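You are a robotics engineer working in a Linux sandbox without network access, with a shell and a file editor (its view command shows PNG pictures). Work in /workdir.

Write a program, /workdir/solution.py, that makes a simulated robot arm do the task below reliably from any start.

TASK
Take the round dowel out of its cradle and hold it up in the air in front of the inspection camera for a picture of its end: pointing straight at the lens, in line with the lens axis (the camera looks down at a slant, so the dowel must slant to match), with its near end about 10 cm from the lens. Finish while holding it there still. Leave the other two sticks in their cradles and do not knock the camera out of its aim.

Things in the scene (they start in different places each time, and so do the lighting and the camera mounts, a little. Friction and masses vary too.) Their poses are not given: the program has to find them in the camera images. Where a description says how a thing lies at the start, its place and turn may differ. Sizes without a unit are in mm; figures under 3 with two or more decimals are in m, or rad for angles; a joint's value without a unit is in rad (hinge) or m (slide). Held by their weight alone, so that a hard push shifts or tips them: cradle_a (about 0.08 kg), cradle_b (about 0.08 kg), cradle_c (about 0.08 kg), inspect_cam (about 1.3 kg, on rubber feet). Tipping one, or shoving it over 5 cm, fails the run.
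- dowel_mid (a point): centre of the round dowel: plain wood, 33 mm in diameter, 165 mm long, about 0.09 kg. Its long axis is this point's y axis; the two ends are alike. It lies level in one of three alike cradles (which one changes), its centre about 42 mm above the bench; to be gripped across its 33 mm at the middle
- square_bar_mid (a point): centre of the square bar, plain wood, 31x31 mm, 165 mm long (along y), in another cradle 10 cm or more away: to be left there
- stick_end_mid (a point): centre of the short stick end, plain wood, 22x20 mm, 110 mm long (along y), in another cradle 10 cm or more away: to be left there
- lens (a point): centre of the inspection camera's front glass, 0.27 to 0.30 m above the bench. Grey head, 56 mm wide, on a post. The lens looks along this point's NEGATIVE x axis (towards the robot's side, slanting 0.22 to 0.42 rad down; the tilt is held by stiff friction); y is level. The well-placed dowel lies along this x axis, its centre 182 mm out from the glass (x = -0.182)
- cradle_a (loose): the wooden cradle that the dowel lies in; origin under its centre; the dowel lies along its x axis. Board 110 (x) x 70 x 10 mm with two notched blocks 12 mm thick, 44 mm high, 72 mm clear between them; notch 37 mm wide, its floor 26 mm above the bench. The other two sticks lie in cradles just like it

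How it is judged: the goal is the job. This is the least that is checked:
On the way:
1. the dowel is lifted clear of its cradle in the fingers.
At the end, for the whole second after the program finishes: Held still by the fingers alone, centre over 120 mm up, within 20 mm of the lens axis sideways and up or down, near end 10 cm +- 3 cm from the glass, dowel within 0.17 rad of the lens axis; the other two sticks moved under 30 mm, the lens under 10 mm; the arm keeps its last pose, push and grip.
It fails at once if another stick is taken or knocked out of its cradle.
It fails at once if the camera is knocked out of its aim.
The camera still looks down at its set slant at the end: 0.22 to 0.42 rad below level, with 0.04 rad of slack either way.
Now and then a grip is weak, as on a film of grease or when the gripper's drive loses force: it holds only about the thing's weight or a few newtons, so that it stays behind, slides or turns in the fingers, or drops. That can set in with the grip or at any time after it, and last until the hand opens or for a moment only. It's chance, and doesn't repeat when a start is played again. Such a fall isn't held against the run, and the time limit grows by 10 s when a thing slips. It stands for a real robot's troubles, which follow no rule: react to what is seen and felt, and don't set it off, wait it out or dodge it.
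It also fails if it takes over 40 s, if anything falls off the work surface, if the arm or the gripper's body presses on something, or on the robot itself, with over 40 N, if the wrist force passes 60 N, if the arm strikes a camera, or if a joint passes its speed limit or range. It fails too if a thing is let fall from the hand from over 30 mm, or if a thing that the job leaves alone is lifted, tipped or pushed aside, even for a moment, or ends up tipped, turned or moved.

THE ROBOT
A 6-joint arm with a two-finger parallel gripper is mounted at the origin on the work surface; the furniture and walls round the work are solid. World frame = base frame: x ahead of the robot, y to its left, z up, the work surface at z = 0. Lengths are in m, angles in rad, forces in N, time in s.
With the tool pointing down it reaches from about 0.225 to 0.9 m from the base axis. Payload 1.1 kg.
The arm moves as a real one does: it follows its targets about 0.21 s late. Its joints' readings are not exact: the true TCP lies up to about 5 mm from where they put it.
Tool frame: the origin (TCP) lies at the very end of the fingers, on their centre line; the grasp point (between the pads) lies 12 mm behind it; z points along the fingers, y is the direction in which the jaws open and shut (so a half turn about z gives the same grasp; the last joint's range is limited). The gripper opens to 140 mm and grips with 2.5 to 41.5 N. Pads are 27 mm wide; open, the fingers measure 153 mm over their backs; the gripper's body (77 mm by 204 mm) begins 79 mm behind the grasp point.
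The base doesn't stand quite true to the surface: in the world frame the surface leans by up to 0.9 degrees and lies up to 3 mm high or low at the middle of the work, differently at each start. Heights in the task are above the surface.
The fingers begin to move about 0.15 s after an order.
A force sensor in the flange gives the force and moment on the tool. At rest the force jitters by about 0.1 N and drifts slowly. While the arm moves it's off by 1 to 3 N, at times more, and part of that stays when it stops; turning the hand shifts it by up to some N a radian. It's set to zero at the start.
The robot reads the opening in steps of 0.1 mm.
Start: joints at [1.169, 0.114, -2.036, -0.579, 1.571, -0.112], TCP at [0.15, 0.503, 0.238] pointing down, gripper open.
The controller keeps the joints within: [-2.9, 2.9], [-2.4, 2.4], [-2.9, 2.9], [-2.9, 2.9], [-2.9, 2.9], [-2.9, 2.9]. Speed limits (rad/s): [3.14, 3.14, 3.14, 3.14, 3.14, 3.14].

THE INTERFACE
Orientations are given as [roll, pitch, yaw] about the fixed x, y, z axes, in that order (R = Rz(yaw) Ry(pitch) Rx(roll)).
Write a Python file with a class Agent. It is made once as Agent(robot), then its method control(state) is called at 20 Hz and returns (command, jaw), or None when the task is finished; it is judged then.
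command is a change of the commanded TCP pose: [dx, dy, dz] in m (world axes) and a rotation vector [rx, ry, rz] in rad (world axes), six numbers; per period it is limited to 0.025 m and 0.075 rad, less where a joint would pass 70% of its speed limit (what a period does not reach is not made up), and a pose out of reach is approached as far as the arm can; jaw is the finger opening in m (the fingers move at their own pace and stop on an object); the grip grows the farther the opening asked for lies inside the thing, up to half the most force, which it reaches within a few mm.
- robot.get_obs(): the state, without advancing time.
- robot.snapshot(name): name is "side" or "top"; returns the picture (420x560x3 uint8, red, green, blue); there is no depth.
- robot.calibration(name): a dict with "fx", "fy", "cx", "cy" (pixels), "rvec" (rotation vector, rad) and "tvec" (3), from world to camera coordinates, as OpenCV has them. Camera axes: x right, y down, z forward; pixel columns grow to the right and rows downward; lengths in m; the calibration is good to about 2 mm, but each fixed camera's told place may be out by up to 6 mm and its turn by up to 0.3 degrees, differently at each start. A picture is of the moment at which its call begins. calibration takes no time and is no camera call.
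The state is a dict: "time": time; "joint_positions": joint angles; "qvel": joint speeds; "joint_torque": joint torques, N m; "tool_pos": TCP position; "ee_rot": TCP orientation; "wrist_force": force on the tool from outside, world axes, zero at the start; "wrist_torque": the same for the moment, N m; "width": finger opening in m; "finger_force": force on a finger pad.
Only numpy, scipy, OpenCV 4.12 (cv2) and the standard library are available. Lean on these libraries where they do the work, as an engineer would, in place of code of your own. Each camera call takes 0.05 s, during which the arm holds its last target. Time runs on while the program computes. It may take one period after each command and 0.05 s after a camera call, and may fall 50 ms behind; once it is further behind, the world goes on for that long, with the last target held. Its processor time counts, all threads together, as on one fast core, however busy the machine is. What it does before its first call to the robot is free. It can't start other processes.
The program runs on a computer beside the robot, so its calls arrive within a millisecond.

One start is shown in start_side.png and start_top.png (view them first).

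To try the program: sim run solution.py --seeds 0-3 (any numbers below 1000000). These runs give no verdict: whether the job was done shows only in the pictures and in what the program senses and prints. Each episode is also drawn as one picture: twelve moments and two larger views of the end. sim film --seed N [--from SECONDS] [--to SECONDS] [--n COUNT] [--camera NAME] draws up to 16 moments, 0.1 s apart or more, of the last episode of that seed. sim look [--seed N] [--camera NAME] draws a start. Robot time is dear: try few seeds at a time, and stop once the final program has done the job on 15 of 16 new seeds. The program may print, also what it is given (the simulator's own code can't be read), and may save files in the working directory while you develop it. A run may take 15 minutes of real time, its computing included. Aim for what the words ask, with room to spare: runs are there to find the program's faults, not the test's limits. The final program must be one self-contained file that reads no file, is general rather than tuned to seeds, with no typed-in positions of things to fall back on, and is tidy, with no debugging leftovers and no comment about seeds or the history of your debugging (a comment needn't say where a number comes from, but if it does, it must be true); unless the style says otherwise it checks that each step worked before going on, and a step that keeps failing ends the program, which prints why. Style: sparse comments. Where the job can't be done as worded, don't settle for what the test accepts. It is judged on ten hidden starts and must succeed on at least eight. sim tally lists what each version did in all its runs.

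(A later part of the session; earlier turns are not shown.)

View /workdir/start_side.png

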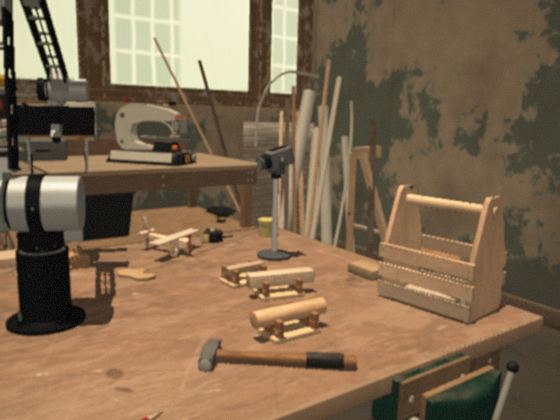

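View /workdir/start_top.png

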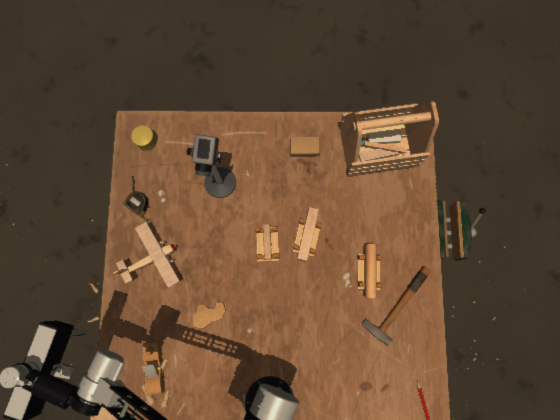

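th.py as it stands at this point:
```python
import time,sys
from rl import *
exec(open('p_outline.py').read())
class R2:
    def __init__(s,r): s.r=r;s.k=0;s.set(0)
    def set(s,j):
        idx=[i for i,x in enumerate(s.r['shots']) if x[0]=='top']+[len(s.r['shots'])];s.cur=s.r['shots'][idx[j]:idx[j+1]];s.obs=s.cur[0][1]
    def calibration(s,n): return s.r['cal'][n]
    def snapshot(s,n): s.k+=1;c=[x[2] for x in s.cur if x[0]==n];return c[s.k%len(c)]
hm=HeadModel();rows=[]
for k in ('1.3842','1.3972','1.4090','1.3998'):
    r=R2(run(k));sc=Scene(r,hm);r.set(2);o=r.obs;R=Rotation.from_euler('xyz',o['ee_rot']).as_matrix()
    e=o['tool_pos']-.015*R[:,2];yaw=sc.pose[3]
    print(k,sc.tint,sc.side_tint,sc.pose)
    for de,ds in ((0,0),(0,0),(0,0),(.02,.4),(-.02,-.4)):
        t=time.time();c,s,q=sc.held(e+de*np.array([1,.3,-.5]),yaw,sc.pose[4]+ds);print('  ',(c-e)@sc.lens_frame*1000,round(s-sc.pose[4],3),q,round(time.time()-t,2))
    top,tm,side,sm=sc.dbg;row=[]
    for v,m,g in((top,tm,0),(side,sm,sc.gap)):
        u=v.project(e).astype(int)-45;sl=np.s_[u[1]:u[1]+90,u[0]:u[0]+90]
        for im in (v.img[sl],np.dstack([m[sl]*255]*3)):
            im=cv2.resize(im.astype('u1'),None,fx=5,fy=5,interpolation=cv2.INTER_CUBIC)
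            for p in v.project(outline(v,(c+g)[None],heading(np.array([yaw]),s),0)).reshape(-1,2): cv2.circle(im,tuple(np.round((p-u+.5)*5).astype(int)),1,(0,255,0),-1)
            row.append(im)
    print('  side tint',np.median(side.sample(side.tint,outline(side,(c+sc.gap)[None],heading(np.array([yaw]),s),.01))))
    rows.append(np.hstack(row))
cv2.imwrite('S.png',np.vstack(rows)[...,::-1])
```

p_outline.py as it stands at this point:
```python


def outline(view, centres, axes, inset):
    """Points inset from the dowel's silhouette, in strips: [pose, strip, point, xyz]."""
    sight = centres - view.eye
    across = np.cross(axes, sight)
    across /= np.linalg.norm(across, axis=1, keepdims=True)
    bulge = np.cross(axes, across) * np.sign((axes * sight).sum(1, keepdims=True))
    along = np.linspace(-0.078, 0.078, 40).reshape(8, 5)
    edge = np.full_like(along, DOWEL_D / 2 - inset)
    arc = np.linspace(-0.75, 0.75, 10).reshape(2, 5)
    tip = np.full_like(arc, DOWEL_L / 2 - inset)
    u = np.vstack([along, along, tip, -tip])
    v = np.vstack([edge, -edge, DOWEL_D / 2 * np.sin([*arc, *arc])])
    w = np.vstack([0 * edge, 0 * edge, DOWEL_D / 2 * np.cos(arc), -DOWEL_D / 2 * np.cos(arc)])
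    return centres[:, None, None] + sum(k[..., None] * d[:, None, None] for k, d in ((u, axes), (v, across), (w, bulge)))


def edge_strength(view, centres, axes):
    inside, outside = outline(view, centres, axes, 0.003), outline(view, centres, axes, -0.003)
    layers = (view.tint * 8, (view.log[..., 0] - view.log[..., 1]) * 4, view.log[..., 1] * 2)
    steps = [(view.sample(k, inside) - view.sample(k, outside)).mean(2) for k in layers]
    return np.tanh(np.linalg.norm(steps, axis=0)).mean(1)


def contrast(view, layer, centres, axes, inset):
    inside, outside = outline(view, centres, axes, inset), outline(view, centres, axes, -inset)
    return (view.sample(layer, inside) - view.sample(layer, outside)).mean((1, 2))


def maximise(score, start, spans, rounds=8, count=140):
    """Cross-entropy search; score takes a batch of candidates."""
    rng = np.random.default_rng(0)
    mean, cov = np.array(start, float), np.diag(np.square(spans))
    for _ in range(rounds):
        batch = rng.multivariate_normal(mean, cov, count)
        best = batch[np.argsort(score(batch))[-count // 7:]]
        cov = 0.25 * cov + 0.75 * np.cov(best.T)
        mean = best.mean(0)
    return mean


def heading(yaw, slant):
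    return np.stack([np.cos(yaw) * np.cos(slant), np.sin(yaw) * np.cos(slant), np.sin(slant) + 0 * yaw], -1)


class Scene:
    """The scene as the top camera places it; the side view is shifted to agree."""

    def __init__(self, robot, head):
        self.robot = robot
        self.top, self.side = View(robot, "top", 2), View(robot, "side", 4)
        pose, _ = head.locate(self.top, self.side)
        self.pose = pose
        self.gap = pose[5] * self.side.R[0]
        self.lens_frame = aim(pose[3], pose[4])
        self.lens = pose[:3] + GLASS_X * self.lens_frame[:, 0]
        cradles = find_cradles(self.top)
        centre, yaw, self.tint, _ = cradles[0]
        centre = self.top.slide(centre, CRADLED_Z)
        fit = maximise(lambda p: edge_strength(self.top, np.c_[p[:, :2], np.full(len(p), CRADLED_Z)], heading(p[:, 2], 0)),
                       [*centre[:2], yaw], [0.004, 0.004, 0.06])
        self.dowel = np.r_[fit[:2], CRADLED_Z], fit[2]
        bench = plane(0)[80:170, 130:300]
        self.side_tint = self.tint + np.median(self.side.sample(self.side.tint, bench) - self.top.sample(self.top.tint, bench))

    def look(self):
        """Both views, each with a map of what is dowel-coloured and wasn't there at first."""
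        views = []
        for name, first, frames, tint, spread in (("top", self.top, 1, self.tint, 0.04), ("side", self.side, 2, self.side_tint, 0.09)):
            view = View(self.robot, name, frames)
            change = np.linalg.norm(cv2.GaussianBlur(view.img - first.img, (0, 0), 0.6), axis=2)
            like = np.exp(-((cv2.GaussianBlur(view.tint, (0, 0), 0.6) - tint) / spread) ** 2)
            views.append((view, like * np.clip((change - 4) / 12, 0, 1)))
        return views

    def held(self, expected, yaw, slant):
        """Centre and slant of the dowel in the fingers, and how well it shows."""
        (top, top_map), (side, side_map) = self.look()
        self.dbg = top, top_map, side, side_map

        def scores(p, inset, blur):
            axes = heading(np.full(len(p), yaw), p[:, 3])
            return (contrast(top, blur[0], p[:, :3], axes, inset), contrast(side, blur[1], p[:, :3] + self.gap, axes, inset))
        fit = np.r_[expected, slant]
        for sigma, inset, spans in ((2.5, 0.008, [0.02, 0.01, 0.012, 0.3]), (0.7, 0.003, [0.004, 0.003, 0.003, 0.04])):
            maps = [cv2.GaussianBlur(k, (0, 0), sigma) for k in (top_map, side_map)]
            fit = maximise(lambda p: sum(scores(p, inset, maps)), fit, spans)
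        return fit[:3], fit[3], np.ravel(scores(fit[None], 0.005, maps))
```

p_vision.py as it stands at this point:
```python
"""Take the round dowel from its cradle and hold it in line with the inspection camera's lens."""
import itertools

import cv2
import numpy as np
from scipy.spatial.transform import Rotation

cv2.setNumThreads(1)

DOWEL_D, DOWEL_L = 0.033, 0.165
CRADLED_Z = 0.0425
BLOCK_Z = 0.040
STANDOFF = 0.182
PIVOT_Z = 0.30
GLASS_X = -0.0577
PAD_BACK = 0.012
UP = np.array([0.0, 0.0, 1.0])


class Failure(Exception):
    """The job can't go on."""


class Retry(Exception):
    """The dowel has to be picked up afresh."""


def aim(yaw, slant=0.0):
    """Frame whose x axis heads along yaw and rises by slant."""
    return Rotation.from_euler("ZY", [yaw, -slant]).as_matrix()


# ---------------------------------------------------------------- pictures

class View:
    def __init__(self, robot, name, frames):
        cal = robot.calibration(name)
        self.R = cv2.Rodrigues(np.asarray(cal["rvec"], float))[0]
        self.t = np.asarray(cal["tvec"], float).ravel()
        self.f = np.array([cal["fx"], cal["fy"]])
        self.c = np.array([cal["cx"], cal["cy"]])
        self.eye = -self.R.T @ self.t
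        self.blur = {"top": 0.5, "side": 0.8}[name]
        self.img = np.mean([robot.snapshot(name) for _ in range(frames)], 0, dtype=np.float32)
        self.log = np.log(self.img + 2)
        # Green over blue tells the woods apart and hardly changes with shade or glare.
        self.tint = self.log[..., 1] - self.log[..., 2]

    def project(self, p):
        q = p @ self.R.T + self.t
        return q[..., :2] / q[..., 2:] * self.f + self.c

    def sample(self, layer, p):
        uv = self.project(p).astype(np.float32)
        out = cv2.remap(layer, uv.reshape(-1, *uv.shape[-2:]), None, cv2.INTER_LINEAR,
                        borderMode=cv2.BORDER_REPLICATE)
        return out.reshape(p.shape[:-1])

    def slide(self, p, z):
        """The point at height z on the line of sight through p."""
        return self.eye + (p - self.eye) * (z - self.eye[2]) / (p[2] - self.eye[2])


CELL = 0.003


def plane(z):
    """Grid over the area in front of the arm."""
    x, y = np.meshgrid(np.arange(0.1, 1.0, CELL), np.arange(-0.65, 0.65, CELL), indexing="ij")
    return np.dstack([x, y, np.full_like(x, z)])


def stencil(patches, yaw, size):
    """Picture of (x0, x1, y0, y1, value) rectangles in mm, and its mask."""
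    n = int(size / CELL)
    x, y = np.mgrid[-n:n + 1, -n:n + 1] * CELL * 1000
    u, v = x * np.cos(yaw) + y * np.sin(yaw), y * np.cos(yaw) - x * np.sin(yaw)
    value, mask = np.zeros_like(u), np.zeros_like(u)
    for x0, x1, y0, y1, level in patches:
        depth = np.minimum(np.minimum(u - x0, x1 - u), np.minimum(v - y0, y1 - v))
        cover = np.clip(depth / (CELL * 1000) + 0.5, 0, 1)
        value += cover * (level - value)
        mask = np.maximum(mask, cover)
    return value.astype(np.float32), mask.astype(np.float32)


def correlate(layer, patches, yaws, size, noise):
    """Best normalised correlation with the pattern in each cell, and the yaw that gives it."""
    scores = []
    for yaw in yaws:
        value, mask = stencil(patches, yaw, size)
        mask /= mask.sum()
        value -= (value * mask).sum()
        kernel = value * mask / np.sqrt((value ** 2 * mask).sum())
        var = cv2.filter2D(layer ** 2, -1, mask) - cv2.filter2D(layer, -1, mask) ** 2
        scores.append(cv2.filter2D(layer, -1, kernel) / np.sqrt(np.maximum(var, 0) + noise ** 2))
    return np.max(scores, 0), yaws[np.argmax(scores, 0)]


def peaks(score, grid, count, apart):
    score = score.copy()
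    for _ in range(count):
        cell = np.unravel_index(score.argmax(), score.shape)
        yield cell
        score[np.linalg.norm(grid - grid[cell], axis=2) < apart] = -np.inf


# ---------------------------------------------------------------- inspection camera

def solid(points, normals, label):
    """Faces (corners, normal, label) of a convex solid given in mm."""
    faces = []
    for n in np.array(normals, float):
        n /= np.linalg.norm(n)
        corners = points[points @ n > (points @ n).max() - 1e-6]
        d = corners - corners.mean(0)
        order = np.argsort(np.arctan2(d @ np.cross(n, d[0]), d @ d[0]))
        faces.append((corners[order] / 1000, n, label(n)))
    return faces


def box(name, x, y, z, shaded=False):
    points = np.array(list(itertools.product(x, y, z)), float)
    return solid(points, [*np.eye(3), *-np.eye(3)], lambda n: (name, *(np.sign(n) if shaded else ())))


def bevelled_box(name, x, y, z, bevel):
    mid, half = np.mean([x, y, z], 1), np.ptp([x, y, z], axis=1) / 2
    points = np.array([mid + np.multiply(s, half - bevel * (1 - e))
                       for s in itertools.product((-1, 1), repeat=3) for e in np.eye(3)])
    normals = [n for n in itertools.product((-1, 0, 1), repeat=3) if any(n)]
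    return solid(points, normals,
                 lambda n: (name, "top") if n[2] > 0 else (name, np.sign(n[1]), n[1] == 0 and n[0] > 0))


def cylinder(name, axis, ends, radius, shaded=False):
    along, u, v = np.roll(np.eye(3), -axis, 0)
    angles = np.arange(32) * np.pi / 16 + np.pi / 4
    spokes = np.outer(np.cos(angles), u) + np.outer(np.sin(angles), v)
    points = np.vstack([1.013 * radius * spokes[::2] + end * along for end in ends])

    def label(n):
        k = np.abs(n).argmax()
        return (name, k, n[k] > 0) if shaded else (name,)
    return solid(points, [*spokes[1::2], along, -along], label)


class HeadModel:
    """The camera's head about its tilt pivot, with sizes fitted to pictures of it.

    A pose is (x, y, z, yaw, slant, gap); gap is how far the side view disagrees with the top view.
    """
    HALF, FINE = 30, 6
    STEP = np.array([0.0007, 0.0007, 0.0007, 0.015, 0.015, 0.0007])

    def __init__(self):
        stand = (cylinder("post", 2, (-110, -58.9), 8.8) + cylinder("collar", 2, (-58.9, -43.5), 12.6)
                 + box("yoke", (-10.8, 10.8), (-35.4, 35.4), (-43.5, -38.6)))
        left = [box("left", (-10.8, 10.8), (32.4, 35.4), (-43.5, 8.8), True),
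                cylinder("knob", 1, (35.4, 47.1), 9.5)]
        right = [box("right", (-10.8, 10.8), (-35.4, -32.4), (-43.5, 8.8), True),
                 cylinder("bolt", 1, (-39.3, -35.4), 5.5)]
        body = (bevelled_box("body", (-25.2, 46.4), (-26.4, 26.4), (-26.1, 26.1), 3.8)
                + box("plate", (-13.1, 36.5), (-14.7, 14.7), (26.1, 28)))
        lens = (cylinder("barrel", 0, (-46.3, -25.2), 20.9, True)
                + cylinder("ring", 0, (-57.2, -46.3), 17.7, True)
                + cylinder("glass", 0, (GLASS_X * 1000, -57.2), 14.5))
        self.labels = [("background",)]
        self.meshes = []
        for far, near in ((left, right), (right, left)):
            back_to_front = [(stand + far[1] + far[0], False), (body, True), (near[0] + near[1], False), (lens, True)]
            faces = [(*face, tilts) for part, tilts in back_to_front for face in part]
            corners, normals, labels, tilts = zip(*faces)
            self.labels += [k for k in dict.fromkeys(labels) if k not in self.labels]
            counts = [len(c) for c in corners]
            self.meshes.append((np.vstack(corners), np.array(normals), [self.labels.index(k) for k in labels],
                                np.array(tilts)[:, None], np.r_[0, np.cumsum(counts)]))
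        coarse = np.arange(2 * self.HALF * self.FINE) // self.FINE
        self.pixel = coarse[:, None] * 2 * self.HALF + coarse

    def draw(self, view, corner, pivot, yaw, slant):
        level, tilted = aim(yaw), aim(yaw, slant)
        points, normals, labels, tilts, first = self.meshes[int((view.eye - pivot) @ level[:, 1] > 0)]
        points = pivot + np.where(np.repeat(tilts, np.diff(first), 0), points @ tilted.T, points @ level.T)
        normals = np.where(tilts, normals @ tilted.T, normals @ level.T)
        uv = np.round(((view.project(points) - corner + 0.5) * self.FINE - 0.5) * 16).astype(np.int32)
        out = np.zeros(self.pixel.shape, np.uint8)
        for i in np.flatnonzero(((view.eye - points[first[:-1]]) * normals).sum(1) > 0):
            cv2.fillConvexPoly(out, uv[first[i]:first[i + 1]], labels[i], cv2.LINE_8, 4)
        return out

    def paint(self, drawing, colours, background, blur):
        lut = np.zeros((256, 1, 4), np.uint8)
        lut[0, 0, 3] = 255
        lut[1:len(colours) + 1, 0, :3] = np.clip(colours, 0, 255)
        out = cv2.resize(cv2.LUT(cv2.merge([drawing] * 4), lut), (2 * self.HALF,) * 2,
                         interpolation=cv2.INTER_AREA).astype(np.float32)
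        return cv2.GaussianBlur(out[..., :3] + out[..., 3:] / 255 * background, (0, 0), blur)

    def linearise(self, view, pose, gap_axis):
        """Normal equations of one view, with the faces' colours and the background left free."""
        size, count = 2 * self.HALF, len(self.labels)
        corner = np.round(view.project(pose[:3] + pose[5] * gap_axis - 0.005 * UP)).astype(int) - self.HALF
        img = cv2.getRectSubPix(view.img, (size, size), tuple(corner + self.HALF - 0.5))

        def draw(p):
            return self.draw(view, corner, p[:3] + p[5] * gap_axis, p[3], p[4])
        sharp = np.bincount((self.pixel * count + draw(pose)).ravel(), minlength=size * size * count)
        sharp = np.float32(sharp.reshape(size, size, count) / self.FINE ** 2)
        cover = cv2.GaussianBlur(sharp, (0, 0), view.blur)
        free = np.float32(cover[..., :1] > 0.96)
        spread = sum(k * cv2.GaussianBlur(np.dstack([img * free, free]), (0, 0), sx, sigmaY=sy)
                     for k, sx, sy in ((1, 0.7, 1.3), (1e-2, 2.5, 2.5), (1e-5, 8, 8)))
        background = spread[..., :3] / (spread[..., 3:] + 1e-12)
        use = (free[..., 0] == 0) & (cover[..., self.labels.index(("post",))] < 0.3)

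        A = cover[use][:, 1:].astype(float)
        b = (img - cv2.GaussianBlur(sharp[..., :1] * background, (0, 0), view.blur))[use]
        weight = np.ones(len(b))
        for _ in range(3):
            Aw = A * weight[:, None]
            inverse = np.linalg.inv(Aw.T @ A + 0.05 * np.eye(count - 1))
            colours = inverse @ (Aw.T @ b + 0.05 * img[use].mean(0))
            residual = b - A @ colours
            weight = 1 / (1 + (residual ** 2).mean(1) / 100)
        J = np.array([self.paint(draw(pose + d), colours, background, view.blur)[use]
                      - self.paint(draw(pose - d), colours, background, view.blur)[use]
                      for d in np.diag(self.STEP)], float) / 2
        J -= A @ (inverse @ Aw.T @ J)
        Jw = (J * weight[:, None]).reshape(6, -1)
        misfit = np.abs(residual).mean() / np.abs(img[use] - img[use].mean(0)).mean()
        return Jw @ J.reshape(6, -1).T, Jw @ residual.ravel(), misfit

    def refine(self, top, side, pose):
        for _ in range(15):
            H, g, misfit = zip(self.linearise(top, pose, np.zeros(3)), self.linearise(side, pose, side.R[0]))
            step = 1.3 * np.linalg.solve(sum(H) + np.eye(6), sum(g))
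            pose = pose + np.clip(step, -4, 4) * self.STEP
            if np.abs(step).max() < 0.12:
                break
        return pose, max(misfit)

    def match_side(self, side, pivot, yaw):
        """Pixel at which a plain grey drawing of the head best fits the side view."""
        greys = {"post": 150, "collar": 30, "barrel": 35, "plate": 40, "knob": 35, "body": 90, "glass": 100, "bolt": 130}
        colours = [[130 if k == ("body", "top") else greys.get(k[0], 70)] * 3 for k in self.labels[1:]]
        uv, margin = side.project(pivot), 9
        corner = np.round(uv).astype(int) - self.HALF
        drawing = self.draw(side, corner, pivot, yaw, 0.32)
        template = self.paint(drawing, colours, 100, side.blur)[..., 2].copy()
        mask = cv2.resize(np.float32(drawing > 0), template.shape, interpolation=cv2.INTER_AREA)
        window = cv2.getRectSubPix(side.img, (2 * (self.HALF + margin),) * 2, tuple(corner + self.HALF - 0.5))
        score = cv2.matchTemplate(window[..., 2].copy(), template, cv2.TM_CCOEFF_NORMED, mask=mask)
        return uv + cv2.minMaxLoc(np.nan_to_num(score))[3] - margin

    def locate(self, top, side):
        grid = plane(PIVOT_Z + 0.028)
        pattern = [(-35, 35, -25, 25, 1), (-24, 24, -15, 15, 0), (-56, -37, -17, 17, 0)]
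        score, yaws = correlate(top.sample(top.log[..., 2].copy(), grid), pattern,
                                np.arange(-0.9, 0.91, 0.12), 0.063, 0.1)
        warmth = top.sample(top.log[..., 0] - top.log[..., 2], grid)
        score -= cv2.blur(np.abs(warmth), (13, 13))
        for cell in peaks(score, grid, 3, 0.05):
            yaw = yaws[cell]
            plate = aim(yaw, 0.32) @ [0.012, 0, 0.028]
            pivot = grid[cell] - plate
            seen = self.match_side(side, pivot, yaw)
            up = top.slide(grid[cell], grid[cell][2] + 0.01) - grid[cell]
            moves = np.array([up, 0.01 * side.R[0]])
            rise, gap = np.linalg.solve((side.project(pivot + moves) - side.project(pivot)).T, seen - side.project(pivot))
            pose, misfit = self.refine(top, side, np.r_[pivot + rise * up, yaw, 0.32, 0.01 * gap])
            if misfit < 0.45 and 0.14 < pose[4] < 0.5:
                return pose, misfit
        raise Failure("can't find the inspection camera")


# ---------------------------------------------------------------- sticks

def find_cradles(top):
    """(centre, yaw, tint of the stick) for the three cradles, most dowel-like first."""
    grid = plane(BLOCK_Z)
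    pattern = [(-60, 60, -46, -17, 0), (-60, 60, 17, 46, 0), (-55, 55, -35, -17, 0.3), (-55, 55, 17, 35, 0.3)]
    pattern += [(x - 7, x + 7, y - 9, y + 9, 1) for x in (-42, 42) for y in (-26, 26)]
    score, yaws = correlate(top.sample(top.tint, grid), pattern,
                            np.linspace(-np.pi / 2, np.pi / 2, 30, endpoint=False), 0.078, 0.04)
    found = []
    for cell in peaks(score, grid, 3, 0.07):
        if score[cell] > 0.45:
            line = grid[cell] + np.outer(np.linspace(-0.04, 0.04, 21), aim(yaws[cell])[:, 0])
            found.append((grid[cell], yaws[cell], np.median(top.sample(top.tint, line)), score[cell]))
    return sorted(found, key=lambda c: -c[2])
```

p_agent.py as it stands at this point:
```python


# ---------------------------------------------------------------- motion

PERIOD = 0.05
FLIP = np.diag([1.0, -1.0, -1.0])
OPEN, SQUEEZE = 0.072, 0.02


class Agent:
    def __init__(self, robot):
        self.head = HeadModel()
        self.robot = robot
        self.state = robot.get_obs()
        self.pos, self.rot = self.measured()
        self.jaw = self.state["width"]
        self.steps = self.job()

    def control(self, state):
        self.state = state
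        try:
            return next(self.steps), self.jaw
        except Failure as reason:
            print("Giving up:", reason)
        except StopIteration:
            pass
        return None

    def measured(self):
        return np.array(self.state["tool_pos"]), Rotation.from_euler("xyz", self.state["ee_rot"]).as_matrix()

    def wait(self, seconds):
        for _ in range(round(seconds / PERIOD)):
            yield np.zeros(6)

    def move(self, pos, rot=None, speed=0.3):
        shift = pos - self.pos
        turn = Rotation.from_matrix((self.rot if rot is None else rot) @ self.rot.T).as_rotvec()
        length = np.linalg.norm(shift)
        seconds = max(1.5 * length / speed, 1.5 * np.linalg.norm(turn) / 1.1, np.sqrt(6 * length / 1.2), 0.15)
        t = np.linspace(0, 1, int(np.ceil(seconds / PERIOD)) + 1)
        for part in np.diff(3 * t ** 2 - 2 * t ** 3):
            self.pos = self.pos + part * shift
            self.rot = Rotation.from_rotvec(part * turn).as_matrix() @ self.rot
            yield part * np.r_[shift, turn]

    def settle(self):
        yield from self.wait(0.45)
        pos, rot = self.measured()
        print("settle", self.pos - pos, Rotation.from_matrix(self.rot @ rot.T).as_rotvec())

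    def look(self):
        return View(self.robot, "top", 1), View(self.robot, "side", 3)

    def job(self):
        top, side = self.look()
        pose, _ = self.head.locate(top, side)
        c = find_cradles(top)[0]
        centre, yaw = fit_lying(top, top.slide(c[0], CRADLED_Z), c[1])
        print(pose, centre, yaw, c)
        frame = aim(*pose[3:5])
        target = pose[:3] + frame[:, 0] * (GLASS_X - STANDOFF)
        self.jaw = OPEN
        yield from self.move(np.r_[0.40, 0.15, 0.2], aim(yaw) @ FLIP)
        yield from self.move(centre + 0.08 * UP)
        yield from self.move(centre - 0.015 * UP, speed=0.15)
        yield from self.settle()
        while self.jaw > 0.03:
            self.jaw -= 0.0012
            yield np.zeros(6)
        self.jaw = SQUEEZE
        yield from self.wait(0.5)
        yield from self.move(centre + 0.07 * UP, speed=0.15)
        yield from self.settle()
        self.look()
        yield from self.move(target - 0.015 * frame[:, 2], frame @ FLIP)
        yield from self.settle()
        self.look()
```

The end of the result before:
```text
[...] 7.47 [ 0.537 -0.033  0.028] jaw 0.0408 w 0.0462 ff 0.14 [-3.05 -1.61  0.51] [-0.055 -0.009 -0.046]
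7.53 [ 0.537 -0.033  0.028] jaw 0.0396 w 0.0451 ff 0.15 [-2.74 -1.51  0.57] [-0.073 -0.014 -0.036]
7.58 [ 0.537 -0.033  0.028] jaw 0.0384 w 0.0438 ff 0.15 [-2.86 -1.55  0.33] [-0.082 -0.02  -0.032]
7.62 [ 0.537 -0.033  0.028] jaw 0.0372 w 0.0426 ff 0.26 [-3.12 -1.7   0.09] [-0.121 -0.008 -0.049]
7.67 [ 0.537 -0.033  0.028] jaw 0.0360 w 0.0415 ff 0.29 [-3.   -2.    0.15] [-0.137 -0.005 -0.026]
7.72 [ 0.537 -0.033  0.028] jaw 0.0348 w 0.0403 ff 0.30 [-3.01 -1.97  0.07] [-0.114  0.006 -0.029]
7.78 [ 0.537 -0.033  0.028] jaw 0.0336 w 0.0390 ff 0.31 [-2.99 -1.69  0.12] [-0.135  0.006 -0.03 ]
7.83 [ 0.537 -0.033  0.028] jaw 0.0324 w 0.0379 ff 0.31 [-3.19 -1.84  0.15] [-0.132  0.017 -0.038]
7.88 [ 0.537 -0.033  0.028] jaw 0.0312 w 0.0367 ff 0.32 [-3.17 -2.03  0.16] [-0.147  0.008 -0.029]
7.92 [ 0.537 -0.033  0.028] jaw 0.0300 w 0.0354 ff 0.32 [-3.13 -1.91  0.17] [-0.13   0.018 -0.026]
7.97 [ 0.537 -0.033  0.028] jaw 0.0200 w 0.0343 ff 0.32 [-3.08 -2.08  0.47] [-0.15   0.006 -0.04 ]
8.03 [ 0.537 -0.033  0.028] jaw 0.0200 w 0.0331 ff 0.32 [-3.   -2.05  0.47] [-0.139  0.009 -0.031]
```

```bash
cd /workdir; sed -n '/^import time/,/^hm=/p' th.py > t2.py; cat >> t2.py <<'E'
for k in ('1.3842','1.3972','1.4090','1.3998'):
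    r=R2(run(k));sc=Scene(r,hm);r.set(1);o=r.obs;R=Rotation.from_euler('xyz',o['ee_rot']).as_matrix()
    e=o['tool_pos']-.015*R[:,2];c,s,q=sc.held(e,o['ee_rot'][2],0);print(k,(c-e)*1000,s,q,sc.dowel)
    row=[]
    for j in (0,1,2):
        r.set(j);t=View(r,'top',1);sd=View(r,'side',3)
        for v in (t,sd):
            if v is t and j==1: continue
            u=v.project(sc.dowel[0]+[0,0,.03]).astype(int)-40;im=cv2.resize(v.img[u[1]:u[1]+80,u[0]:u[0]+80].astype('u1'),None,fx=5,fy=5,interpolation=cv2.INTER_CUBIC)
            if v is t:
              for p in v.project(outline(v,sc.dowel[0][None],heading(np.array([sc.dowel[1]]),0),0)).reshape(-1,2): cv2.circle(im,tuple(np.round((p-u+.5)*5).astype(int)),1,(0,255,0),-1)
            row.append(im)
    rows.append(np.hstack(row))
cv2.imwrite('S.png',np.vstack(rows)[...,::-1])
E
python3 t2.py
```

View /workdir/S.png

```text
1.3842 [11.031 21.846 -8.223] -0.0022475612242418386 [0.111 0.61 ] (array([ 0.477, -0.161,  0.043]), np.float64(-0.31336274444121726))
1.3972 [-5.145  8.72  -5.672] -0.01880592310199696 [0.205 0.577] (array([ 0.568, -0.121,  0.043]), np.float64(0.2717345663687195))
1.4090 [-16.899 -18.985  11.023] -0.02489745031215595 [0.123 0.612] (array([ 0.537, -0.033,  0.043]), np.float64(-0.2595331989300962))
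1.3998 [ 1.514 -3.665 -5.555] 9.203923887665388e-05 [0.386 0.496] (array([ 0.451, -0.074,  0.043]), np.float64(0.4857049545952938))
```

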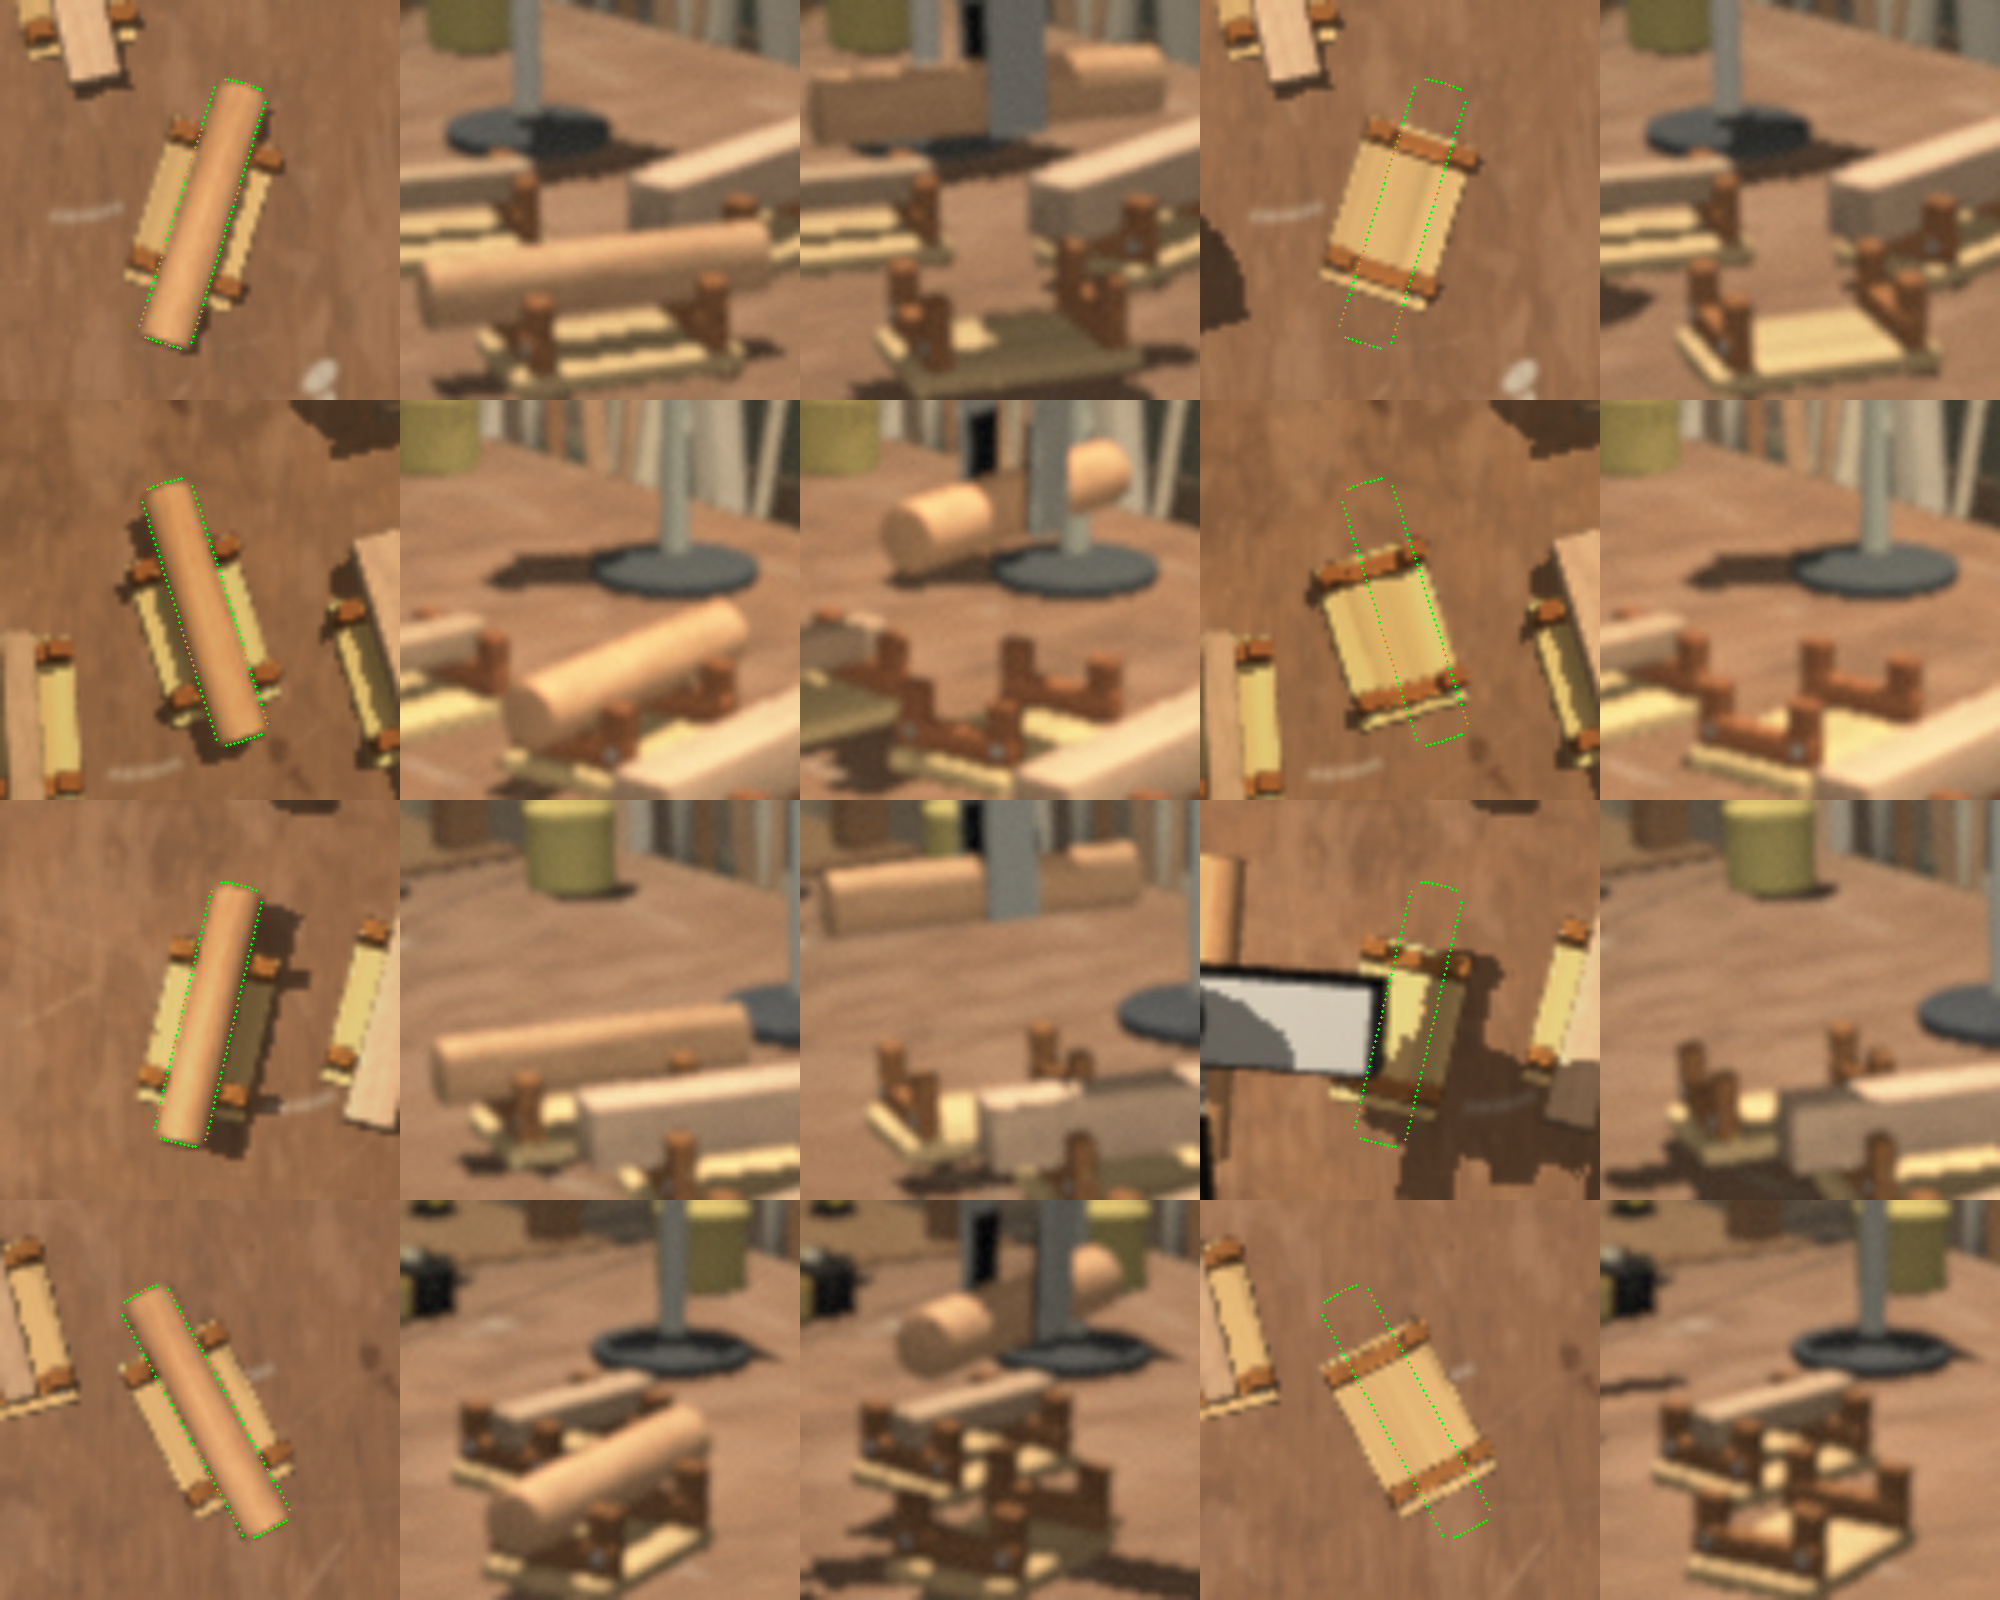

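```bash
cd /workdir; python3 - <<'E'
s=open('p_outline.py').read()
s=s[:s.index('class Scene')]+'''class Scene:
    """Things as the top camera places them; the side view is shifted to agree at the lens."""

    def __init__(self, robot, head):
        self.robot = robot
        self.top, self.side = View(robot, "top", 2), View(robot, "side", 4)
        pose = head.locate(self.top, self.side)
        self.pivot = self.top.slide(pose[:3], PIVOT_Z)
        self.side_shift = pose[:3] + pose[5] * self.side.R[0] - self.pivot
        self.disagreement = pose[5] * self.side.R[0] * [1, 1, 0]
        self.lens_frame = aim(pose[3], pose[4])
        self.lens = self.pivot + GLASS_X * self.lens_frame[:, 0]

        self.cradles = find_cradles(self.top)
        centre, yaw, self.tint = self.cradles[0]
        self.seat = self.fit_level(self.top, self.top.slide(centre, CRADLED_Z), yaw)
        bench = centre + np.mgrid[-0.15:0.15:40j, -0.15:0.15:40j, 0:0:1j][..., 0].T
        self.side_tint = self.tint - 0.03 + np.median(self.side.sample(self.side.tint, bench)
                                                      - self.top.sample(self.top.tint, bench))

    @staticmethod
    def fit_level(top, centre, yaw):
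        def score(p):
            return edge_strength(top, np.c_[p[:, :2], np.full(len(p), centre[2])], heading(p[:, 2], 0))
        x, y, yaw = maximise(score, [*centre[:2], yaw], [0.004, 0.004, 0.06])
        return np.array([x, y, centre[2]]), aim(yaw)

    def look(self, name):
        """A new view, with maps of what is dowel-coloured and of what has changed since the start."""
        first, frames, tint, spread = {"top": (self.top, 1, self.tint, 0.04),
                                       "side": (self.side, 2, self.side_tint, 0.08)}[name]
        view = View(self.robot, name, frames)
        change = np.linalg.norm(cv2.GaussianBlur(view.img - first.img, (0, 0), 0.6), axis=2)
        wood = np.exp(-((cv2.GaussianBlur(view.tint, (0, 0), 0.6) - tint) / spread) ** 2)
        return view, wood, np.clip((change - 4) / 12, 0, 1)

    def in_hand(self, expected, frame):
        """Centre of the held dowel and its turn about the jaws' axis from frame; None if it doesn't show."""
        views = [self.look("top"), self.look("side")]

        def scores(p, inset):
            centres = expected + p[:, :3] @ frame.T
            axes = heading(0 * p[:, 3], p[:, 3]) @ frame.T
            return [contrast(view[0], layer, centres + shift, axes, inset)
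                    for view, layer, shift in zip(views, layers, (0, self.side_shift))]
        fit = np.zeros(4)
        for blur, inset, spans in ((2.5, 0.008, [0.02, 0.008, 0.012, 0.3]), (0.7, 0.003, [0.004, 0.003, 0.003, 0.04])):
            layers = [cv2.GaussianBlur(wood * change, (0, 0), blur) for _, wood, change in views]
            fit = maximise(lambda p: sum(scores(p, inset)) - 100 * p[:, 1] ** 2, fit, spans)
        top_score, side_score = np.ravel(scores(fit[None], 0.005))
        if top_score < 0.1 or side_score < 0.3:
            return None
        return expected + frame @ fit[:3], fit[3]

    def spot(self):
        """Rough place and yaw of the dowel, wherever it lies."""
        top, wood, change = self.look("top")
        rim = self.top.project(outline(self.top, self.seat[0][None], self.seat[1][None, :, 0], -0.002))
        cv2.fillConvexPoly(change, cv2.convexHull(np.int32(rim.reshape(-1, 2).round())), 1.0)
        layer = wood * change
        grid = plane(0.03)
        score, yaws = correlate(top.sample(layer, grid), [(-92, 92, -24, 24, 0), (-81, 81, -15, 15, 1)],
                                np.linspace(-np.pi / 2, np.pi / 2, 24, endpoint=False), 0.096, 0.25)
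        cell = next(peaks(score, grid, 1, 0))
        return (top, layer, grid[cell], yaws[cell]) if score[cell] > 0.42 else None

    def lying(self, top, top_layer, rough, yaw):
        """Pose of the dowel back in its cradle, on the bench, or leaning on something."""
        centre, frame = self.fit_level(top, top.slide(rough, CRADLED_Z), yaw)
        off = (centre - self.seat[0]) @ self.seat[1]
        if abs(off[0]) < 0.04 and abs(off[1]) < 0.01 and abs(frame[:, 0] @ self.seat[1][:, 1]) < 0.12:
            return centre - off[0] * frame[:, 0], frame
        side, wood, change = self.look("side")
        layers = [cv2.GaussianBlur(k, (0, 0), 1.0) for k in (top_layer, wood * change)]

        def pose(p):
            z = DOWEL_D / 2 + np.abs(p[:, 3:4]) + DOWEL_L / 2 * np.abs(np.sin(p[:, 4:5]))
            seen = np.c_[p[:, :2], np.full(len(p), rough[2])]
            return top.eye + (seen - top.eye) * (z - top.eye[2]) / (rough[2] - top.eye[2]), heading(p[:, 2], p[:, 4])

        def score(p):
            centres, axes = pose(p)
            return (2 * contrast(top, layers[0], centres, axes, 0.004) - 2 * centres[:, 2]
                    + contrast(side, layers[1], centres + self.side_shift, axes, 0.004)
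                    + edge_strength(side, centres + self.side_shift, axes))
        fit = maximise(score, [*rough[:2], yaw, 0, 0], [0.004, 0.004, 0.06, 0.025, 0.2], 12, 210)
        centre = pose(fit[None])[0][0]
        if centre[2] < 0.026:
            return top.slide(centre, DOWEL_D / 2), aim(fit[2])
        return centre, aim(fit[2], fit[4])

    def room(self, centre, frame):
        """Widest gap that each finger has beside the dowel at this point of it."""
        gaps = np.arange(0, 0.03, 0.002)
        x, y = np.meshgrid([-0.018, 0, 0.018], [-1, 1])
        p = centre + np.stack(np.broadcast_arrays(x.ravel(), y.ravel() * (DOWEL_D / 2 + 0.007 + gaps[:, None]), 0), -1) @ frame.T
        blocked = np.linalg.norm((p - self.pivot)[..., :2], axis=-1) < FOOT_RADIUS
        for place, yaw, _ in self.cradles:
            blocked |= (np.abs((p - place) @ aim(yaw))[..., :2] < [0.056, 0.036]).all(-1)
        for place, yaw, _ in self.cradles[1:]:
            blocked |= (np.abs((p - place) @ aim(yaw))[..., :2] < [0.084, 0.017]).all(-1)
        return np.append(gaps[blocked.any(1)], 0.03)[0]

    def clears_camera(self, centre, frame):
        """Whether the gripper's body, gripping here, stays off the camera's post and head."""
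        post = self.pivot - np.outer(np.linspace(0, 0.28, 15), UP)
        head = self.lens + np.outer(np.linspace(0.02, 0.08, 4), self.lens_frame[:, 0])
        for points, radius in ((post, 0.015), (head, 0.035)):
            local = np.abs((points - centre) @ frame - [0, 0, 0.115]) - [0.039, 0.102, 0.04]
            if np.linalg.norm(np.maximum(local, 0), axis=1).min() < radius:
                return False
        return True
'''
open('p_outline.py','w').write(s)
s=open('p_vision.py').read()
s=s.replace("PAD_BACK = 0.012\n","FOOT_RADIUS = 0.055\n").replace("return pose, misfit\n","return pose\n")
s=s.replace(", score[cell]))\n    return sorted(found, key=lambda c: -c[2])","))\n    if len(found) < 2:\n        raise Failure(\"can't find the cradles\")\n    return sorted(found, key=lambda c: -c[2])")
s=s.replace('''    """The dowel has to be picked up afresh."""
''','''    """The dowel has to be picked up afresh."""


class Slipping(Retry):
    """The dowel is still in the fingers, but not firmly."""


class Blocked(Retry):
    """The hand has met something."""
''')
open('p_vision.py','w').write(s)
E
cat > p_agent.py <<'E'


# ---------------------------------------------------------------- motion

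PERIOD = 0.05
FLIP = np.diag([1.0, -1.0, -1.0])
SQUEEZE = 0.02
FIRM = 12.0
TRAVEL_Z = 0.12
ATTEMPTS = 4


class Agent:
    def __init__(self, robot):
        self.head = HeadModel()
        self.robot = robot
        self.state = robot.get_obs()
        self.pos, self.rot = self.home = self.measured()
        self.jaw = self.state["width"]
        self.holding = False
        self.weak_for = 0.0
        self.scene = None
        self.bias = None        # from where the top camera places a thing to where the arm finds it
        self.picked_at = None
        self.turned = 0.0
        self.steps = self.job()

    def control(self, state):
        self.state = state
        try:
            return next(self.steps), self.jaw
        except Failure as reason:
            print("Giving up:", reason)
        except StopIteration:
            pass
        return None

    def job(self):
        self.scene = Scene(self.robot, self.head)
        self.bias = self.scene.disagreement / 2
        dowel = self.scene.seat
        for attempt in range(ATTEMPTS):
            try:
                if attempt:
                    dowel = yield from self.find_again()
                centre = yield from self.pick(*dowel)
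                yield from self.present(centre)
                return
            except Retry as reason:
                print(f"{self.state['time']:.1f} s: {reason}")
                yield from self.recover(reason)
        raise Failure(f"no success in {ATTEMPTS} attempts")

    def measured(self):
        return np.array(self.state["tool_pos"]), Rotation.from_euler("xyz", self.state["ee_rot"]).as_matrix()

    def tick(self, command=np.zeros(6)):
        yield command
        if self.holding:
            if self.state["width"] < DOWEL_D - 0.004:
                raise Retry("the dowel slipped out of the fingers")
            self.weak_for = self.weak_for + PERIOD if self.state["finger_force"] < FIRM else 0.0
            if self.weak_for > 0.3:
                raise Slipping("the grip has lost its force")

    def wait(self, seconds):
        for _ in range(round(seconds / PERIOD)):
            yield from self.tick()

    def move(self, pos, rot=None, speed=0.42, limit=25.0):
        """Straight, smooth move that stops if the wrist force changes by more than limit."""
        shift = pos - self.pos
        turn = Rotation.from_matrix((self.rot if rot is None else rot) @ self.rot.T).as_rotvec()
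        length = np.linalg.norm(shift)
        seconds = max(1.5 * length / speed, 1.5 * np.linalg.norm(turn) / 1.2, np.sqrt(6 * length / 1.5), 0.1)
        t = np.linspace(0, 1, int(np.ceil(seconds / PERIOD)) + 1)
        force = np.array(self.state["wrist_force"])
        for part in np.diff(3 * t ** 2 - 2 * t ** 3):
            self.pos = self.pos + part * shift
            self.rot = Rotation.from_rotvec(part * turn).as_matrix() @ self.rot
            yield from self.tick(part * np.r_[shift, turn])
            if np.linalg.norm(self.state["wrist_force"] - force) > limit:
                back = self.measured()[0] - 0.002 * shift / max(length, 1e-6)
                while np.linalg.norm(step := np.clip(back - self.pos, -0.014, 0.014)) > 1e-6:
                    self.pos = self.pos + step
                    yield np.r_[step, 0, 0, 0]
                raise Blocked("the hand met something")

    def arrive(self, pos, rot=None, **kwargs):
        """Move, let the arm catch up and check that it got there."""
        rot = self.rot if rot is None else rot
        for _ in range(2):
            yield from self.move(pos, rot, **kwargs)
            yield from self.wait(0.4)
            at, facing = self.measured()
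            if np.linalg.norm(at - pos) < 0.005 and Rotation.from_matrix(rot @ facing.T).magnitude() < 0.03:
                return
            yield from self.wait(0.3)
            self.pos, self.rot = self.measured()
        raise Retry("the arm doesn't get to its target")

    def in_front(self, pos):
        """The point pos drawn back until the hand can pass in front of the camera."""
        ahead = np.cross(self.scene.lens_frame[:, 1], UP)
        return pos - ahead * max(0.0, (pos - self.scene.lens) @ ahead + 0.15)

    def go_over(self, pos, rot):
        over = np.r_[pos[:2], max(TRAVEL_Z, pos[2] + 0.07)]
        yield from self.move(self.in_front(over), rot)
        yield from self.arrive(over)

    def leave(self):
        """Straight up from the bench, then back from the camera."""
        if self.pos[2] < TRAVEL_Z:
            yield from self.move(np.r_[self.pos[:2], TRAVEL_Z], speed=0.16)
        yield from self.move(self.in_front(self.pos))

    def choose_grip(self, centre, frame):
        """Point of the dowel to grip, and the gap to leave at each finger."""
        if np.linalg.norm(centre - self.scene.seat[0]) < 0.012:
            return centre, 0.018
        points = [centre + along * frame[:, 0] for along in (0, 0.015, -0.015, 0.03, -0.03, 0.045, -0.045, 0.06, -0.06)]
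        points = [p for p in points if self.scene.clears_camera(p, frame) and 0.23 < np.hypot(*p[:2]) < 0.89]
        if not points:
            raise Failure("the dowel lies where the hand can't get at it")
        gaps = [np.clip(self.scene.room(p, frame) - 0.004, 0.008, 0.018) for p in points]
        return points[np.argmax(gaps)], max(gaps)

    def pick(self, centre, frame):
        """Grip and lift the dowel; returns its centre in the tool frame."""
        point, gap = self.choose_grip(centre, frame)
        depth = min(0.016, point[2] - 0.005)
        tip = point + self.bias - depth * frame[:, 2]
        self.jaw = DOWEL_D + 2 * gap
        yield from self.go_over(tip, frame @ FLIP)
        yield from self.move(tip + 0.04 * UP, speed=0.2)
        try:
            yield from self.arrive(tip, speed=0.06, limit=8.0)
        except Blocked:
            if self.pos[2] > tip[2] + depth - 0.003:
                raise
            yield from self.wait(0.4)
        yield from self.centre_by_touch(frame)
        self.jaw = SQUEEZE
        for _ in range(20):
            yield from self.tick()
            if self.state["finger_force"] > FIRM:
                break
        yield from self.wait(0.15)
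        if not DOWEL_D - 0.0016 < self.state["width"] < DOWEL_D + 0.002:
            raise Retry(f"gripped {self.state['width'] * 1000:.1f} mm, which isn't the dowel")
        if self.state["finger_force"] < FIRM:
            raise Retry("the grip is weak")
        self.picked_at, self.turned = (self.pos, self.rot), 0.0
        self.holding, self.weak_for = True, 0.0
        yield from self.leave()
        return (centre - point) @ self.rot + [0, 0, -depth]

    def centre_by_touch(self, frame):
        """Close until one pad touches, then shift the hand so that closing doesn't drag the cradle."""
        free, touching = [], []
        while len(touching) < 5 and self.jaw > DOWEL_D - 0.004:
            touched = self.state["finger_force"] > 0.04
            (touching if touched or touching else free).append(self.state["wrist_torque"] @ frame[:, 0])
            if not touching:
                self.jaw -= 0.001
            yield from self.tick()
        if not free or not touching or self.state["width"] < DOWEL_D + 0.001:
            return
        moment = np.mean(touching) - np.mean(free[-8:])
        if abs(moment) > 0.015:
            shift = np.sign(moment) * (self.state["width"] - DOWEL_D + 0.003) / 2 * frame[:, 1]
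            if np.linalg.norm(self.pos - self.scene.seat[0]) < 0.04:
                self.bias = self.bias + shift
            yield from self.move(self.pos + shift, speed=0.04)
            yield from self.wait(0.2)

    def present(self, grip):
        """Bring the dowel onto the lens axis as both cameras see it, and check that it stays there."""
        frame = self.scene.lens_frame
        target = self.scene.lens - STANDOFF * frame[:, 0]
        yield from self.arrive(target + self.bias - frame @ FLIP @ grip, frame @ FLIP)
        corrections, last = 0, None
        while True:
            seen = self.scene.in_hand(target, frame)
            yield from self.tick()
            if seen is None:
                raise Slipping("the dowel doesn't show where it should be")
            centre, turn = seen
            error = np.linalg.norm(centre - target)
            print(f"{self.state['time']:.2f} seen", (centre - target) @ frame * 1000, round(turn, 3))  #DBG
            if error < 0.004 and abs(turn) < 0.03:
                if last is not None and np.linalg.norm(centre - last[0]) < 0.0015 and abs(turn - last[1]) < 0.012:
                    return
                corrections += last is not None
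                last = seen
                yield from self.wait(0.5)
            else:
                corrections, last = corrections + 1, None
                self.turned += turn
                if corrections > 2 or abs(self.turned) > 0.5:
                    raise Slipping("the dowel moves in the fingers")
                undo = Rotation.from_rotvec(turn * frame[:, 1]).as_matrix()
                yield from self.arrive(target + undo @ (self.pos - centre), undo @ self.rot, speed=0.1)

    def put_back(self):
        pos, rot = self.picked_at
        rot = Rotation.from_rotvec(-np.clip(self.turned, -0.6, 0.6) * rot[:, 1]).as_matrix() @ rot
        if self.pos[2] > TRAVEL_Z - 0.001:
            yield from self.go_over(pos, rot)
        yield from self.move(pos + 0.025 * UP, speed=0.2)
        yield from self.arrive(pos + 0.002 * UP, speed=0.05, limit=6.0)

    def recover(self, reason):
        """Set the dowel down if it is still held, let go and clear the cameras' view."""
        held, self.holding = self.holding, False
        if held and self.state["width"] > DOWEL_D - 0.004:
            try:
                yield from self.put_back()
            except Blocked:
                if self.pos[2] > self.picked_at[0][2] + 0.03:
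                    raise Failure("can't set the dowel down")
        self.jaw = max(self.jaw, DOWEL_D + 0.022)
        yield from self.wait(0.4)
        yield from self.leave()
        yield from self.move(*self.home)

    def find_again(self):
        before = None
        for _ in range(8):
            seen = self.scene.spot()
            yield from self.tick()
            if seen and before and np.linalg.norm(seen[2] - before[2]) < 0.005:
                return self.scene.lying(*seen)
            before = seen
        raise Failure("can't see the dowel lying still anywhere")
E
cat > mk.sh <<'E'
cat p_vision.py p_outline.py p_agent.py | grep -v '#DBG' > solution.py
cat p_vision.py p_outline.py p_agent.py p_debug.py > dbg.py
E
sh mk.sh; sim run dbg.py --seeds 4-11 | grep -v drawn; sim tally
```

```text
seed 4: ran (14.02 s, 1.22 s of it while the program computed)
  peaks (forces smoothed over 0.04 s; joint_speed as a share of its limit): {'wrist_N': 1.61, 'joint_speed': 0.33}
  printed:
    11.17 seen [-0.6621 -1.0707  5.1207] -0.0
    11.97 seen [1.0563 1.8312 0.8225] 0.0
    12.72 seen [0.4606 1.7333 0.3431] 0.001
    saved 1.3794
seed 5: ran (13.88 s, 1.13 s of it while the program computed)
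  peaks (forces smoothed over 0.04 s; joint_speed as a share of its limit): {'wrist_N': 1.44, 'joint_speed': 0.35}
  printed:
    11.83 seen [ 1.7835  0.5551 -3.1977] -0.018
    12.58 seen [ 2.0459  1.4147 -2.5333] -0.011
    saved 1.4030
seed 6: ran (15.98 s, 1.18 s of it while the program computed)
  peaks (forces smoothed over 0.04 s; joint_speed as a share of its limit): {'wrist_N': 1.36, 'joint_speed': 0.33}
  printed:
    13.13 seen [-6.3287 -1.9053  2.0506] 0.023
    13.98 seen [ 0.7384  2.5081 -0.642 ] -0.005
    14.68 seen [ 0.7557  1.8331 -0.4395] -0.005
    saved 1.4204
seed 7: ran (15.07 s, 1.18 s of it while the program computed)
  peaks (forces smoothed over 0.04 s; joint_speed as a share of its limit): {'wrist_N': 1.67, 'joint_speed': 0.33}
  printed:
    12.22 seen [-5.2177 -0.8918 -4.3684] 0.027
    13.07 seen [0.6068 1.4221 0.1414] 0.0
    13.78 seen [0.77   1.407  0.4223] -0.001
    saved 1.3798
seed 8: ran (13.49 s, 1.09 s of it while the program computed)
  peaks (forces smoothed over 0.04 s; joint_speed as a share of its limit): {'wrist_N': 1.9, 'joint_speed': 0.32}
  printed:
    10.74 seen [-1.4291  3.5738  3.0697] 0.014
    11.49 seen [1.2844 0.7777 0.4698] -0.001
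    12.19 seen [0.8901 0.145  0.5559] 0.001
    saved 1.3956
seed 9: ran (16.08 s, 1.18 s of it while the program computed)
  peaks (forces smoothed over 0.04 s; joint_speed as a share of its limit): {'wrist_N': 1.28, 'joint_speed': 0.43}
  printed:
    13.18 seen [-0.7381  0.6437  7.9246] -0.017
    14.03 seen [0.0482 0.7123 0.8885] 0.014
    14.78 seen [-0.1689  0.8916  0.6325] 0.009
    saved 1.4041
seed 10: ran (14.65 s, 1.2 s of it while the program computed)
  peaks (forces smoothed over 0.04 s; joint_speed as a share of its limit): {'wrist_N': 1.38, 'joint_speed': 0.38}
  printed:
    12.65 seen [-2.2787 -0.1142  1.8155] -0.002
    13.35 seen [-1.9611  0.9405  2.0976] -0.005
    saved 1.4195
seed 11: ran (13.02 s, 1.17 s of it while the program computed)
  peaks (forces smoothed over 0.04 s; joint_speed as a share of its limit): {'wrist_N': 1.68, 'joint_speed': 0.31}
  printed:
    10.97 seen [3.1288 1.1041 0.8523] 0.006
    11.72 seen [3.2865 1.1641 1.5069] 0.006
    saved 1.3635
8 run
version 1, grab.py: 2 runs, on seeds 0-1; peak wrist force 0 N, highest fall 0 mm, largest shift of a thing to be left alone 0 mm
version 2, grab.py: 10 runs, on seeds 2-11; peak wrist force 0 N, highest fall 0 mm, largest shift of a thing to be left alone 0 mm
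version 3, dbg.py: 4 runs, on seeds 0-3; peak wrist force 2 N, highest fall 0 mm, largest shift of a thing to be left alone 8 mm
version 4, dbg.py: 8 runs, on seeds 4-11; peak wrist force 2 N, highest fall 0 mm, largest shift of a thing to be left alone 0 mm
The program as it stands hasn't run.
```

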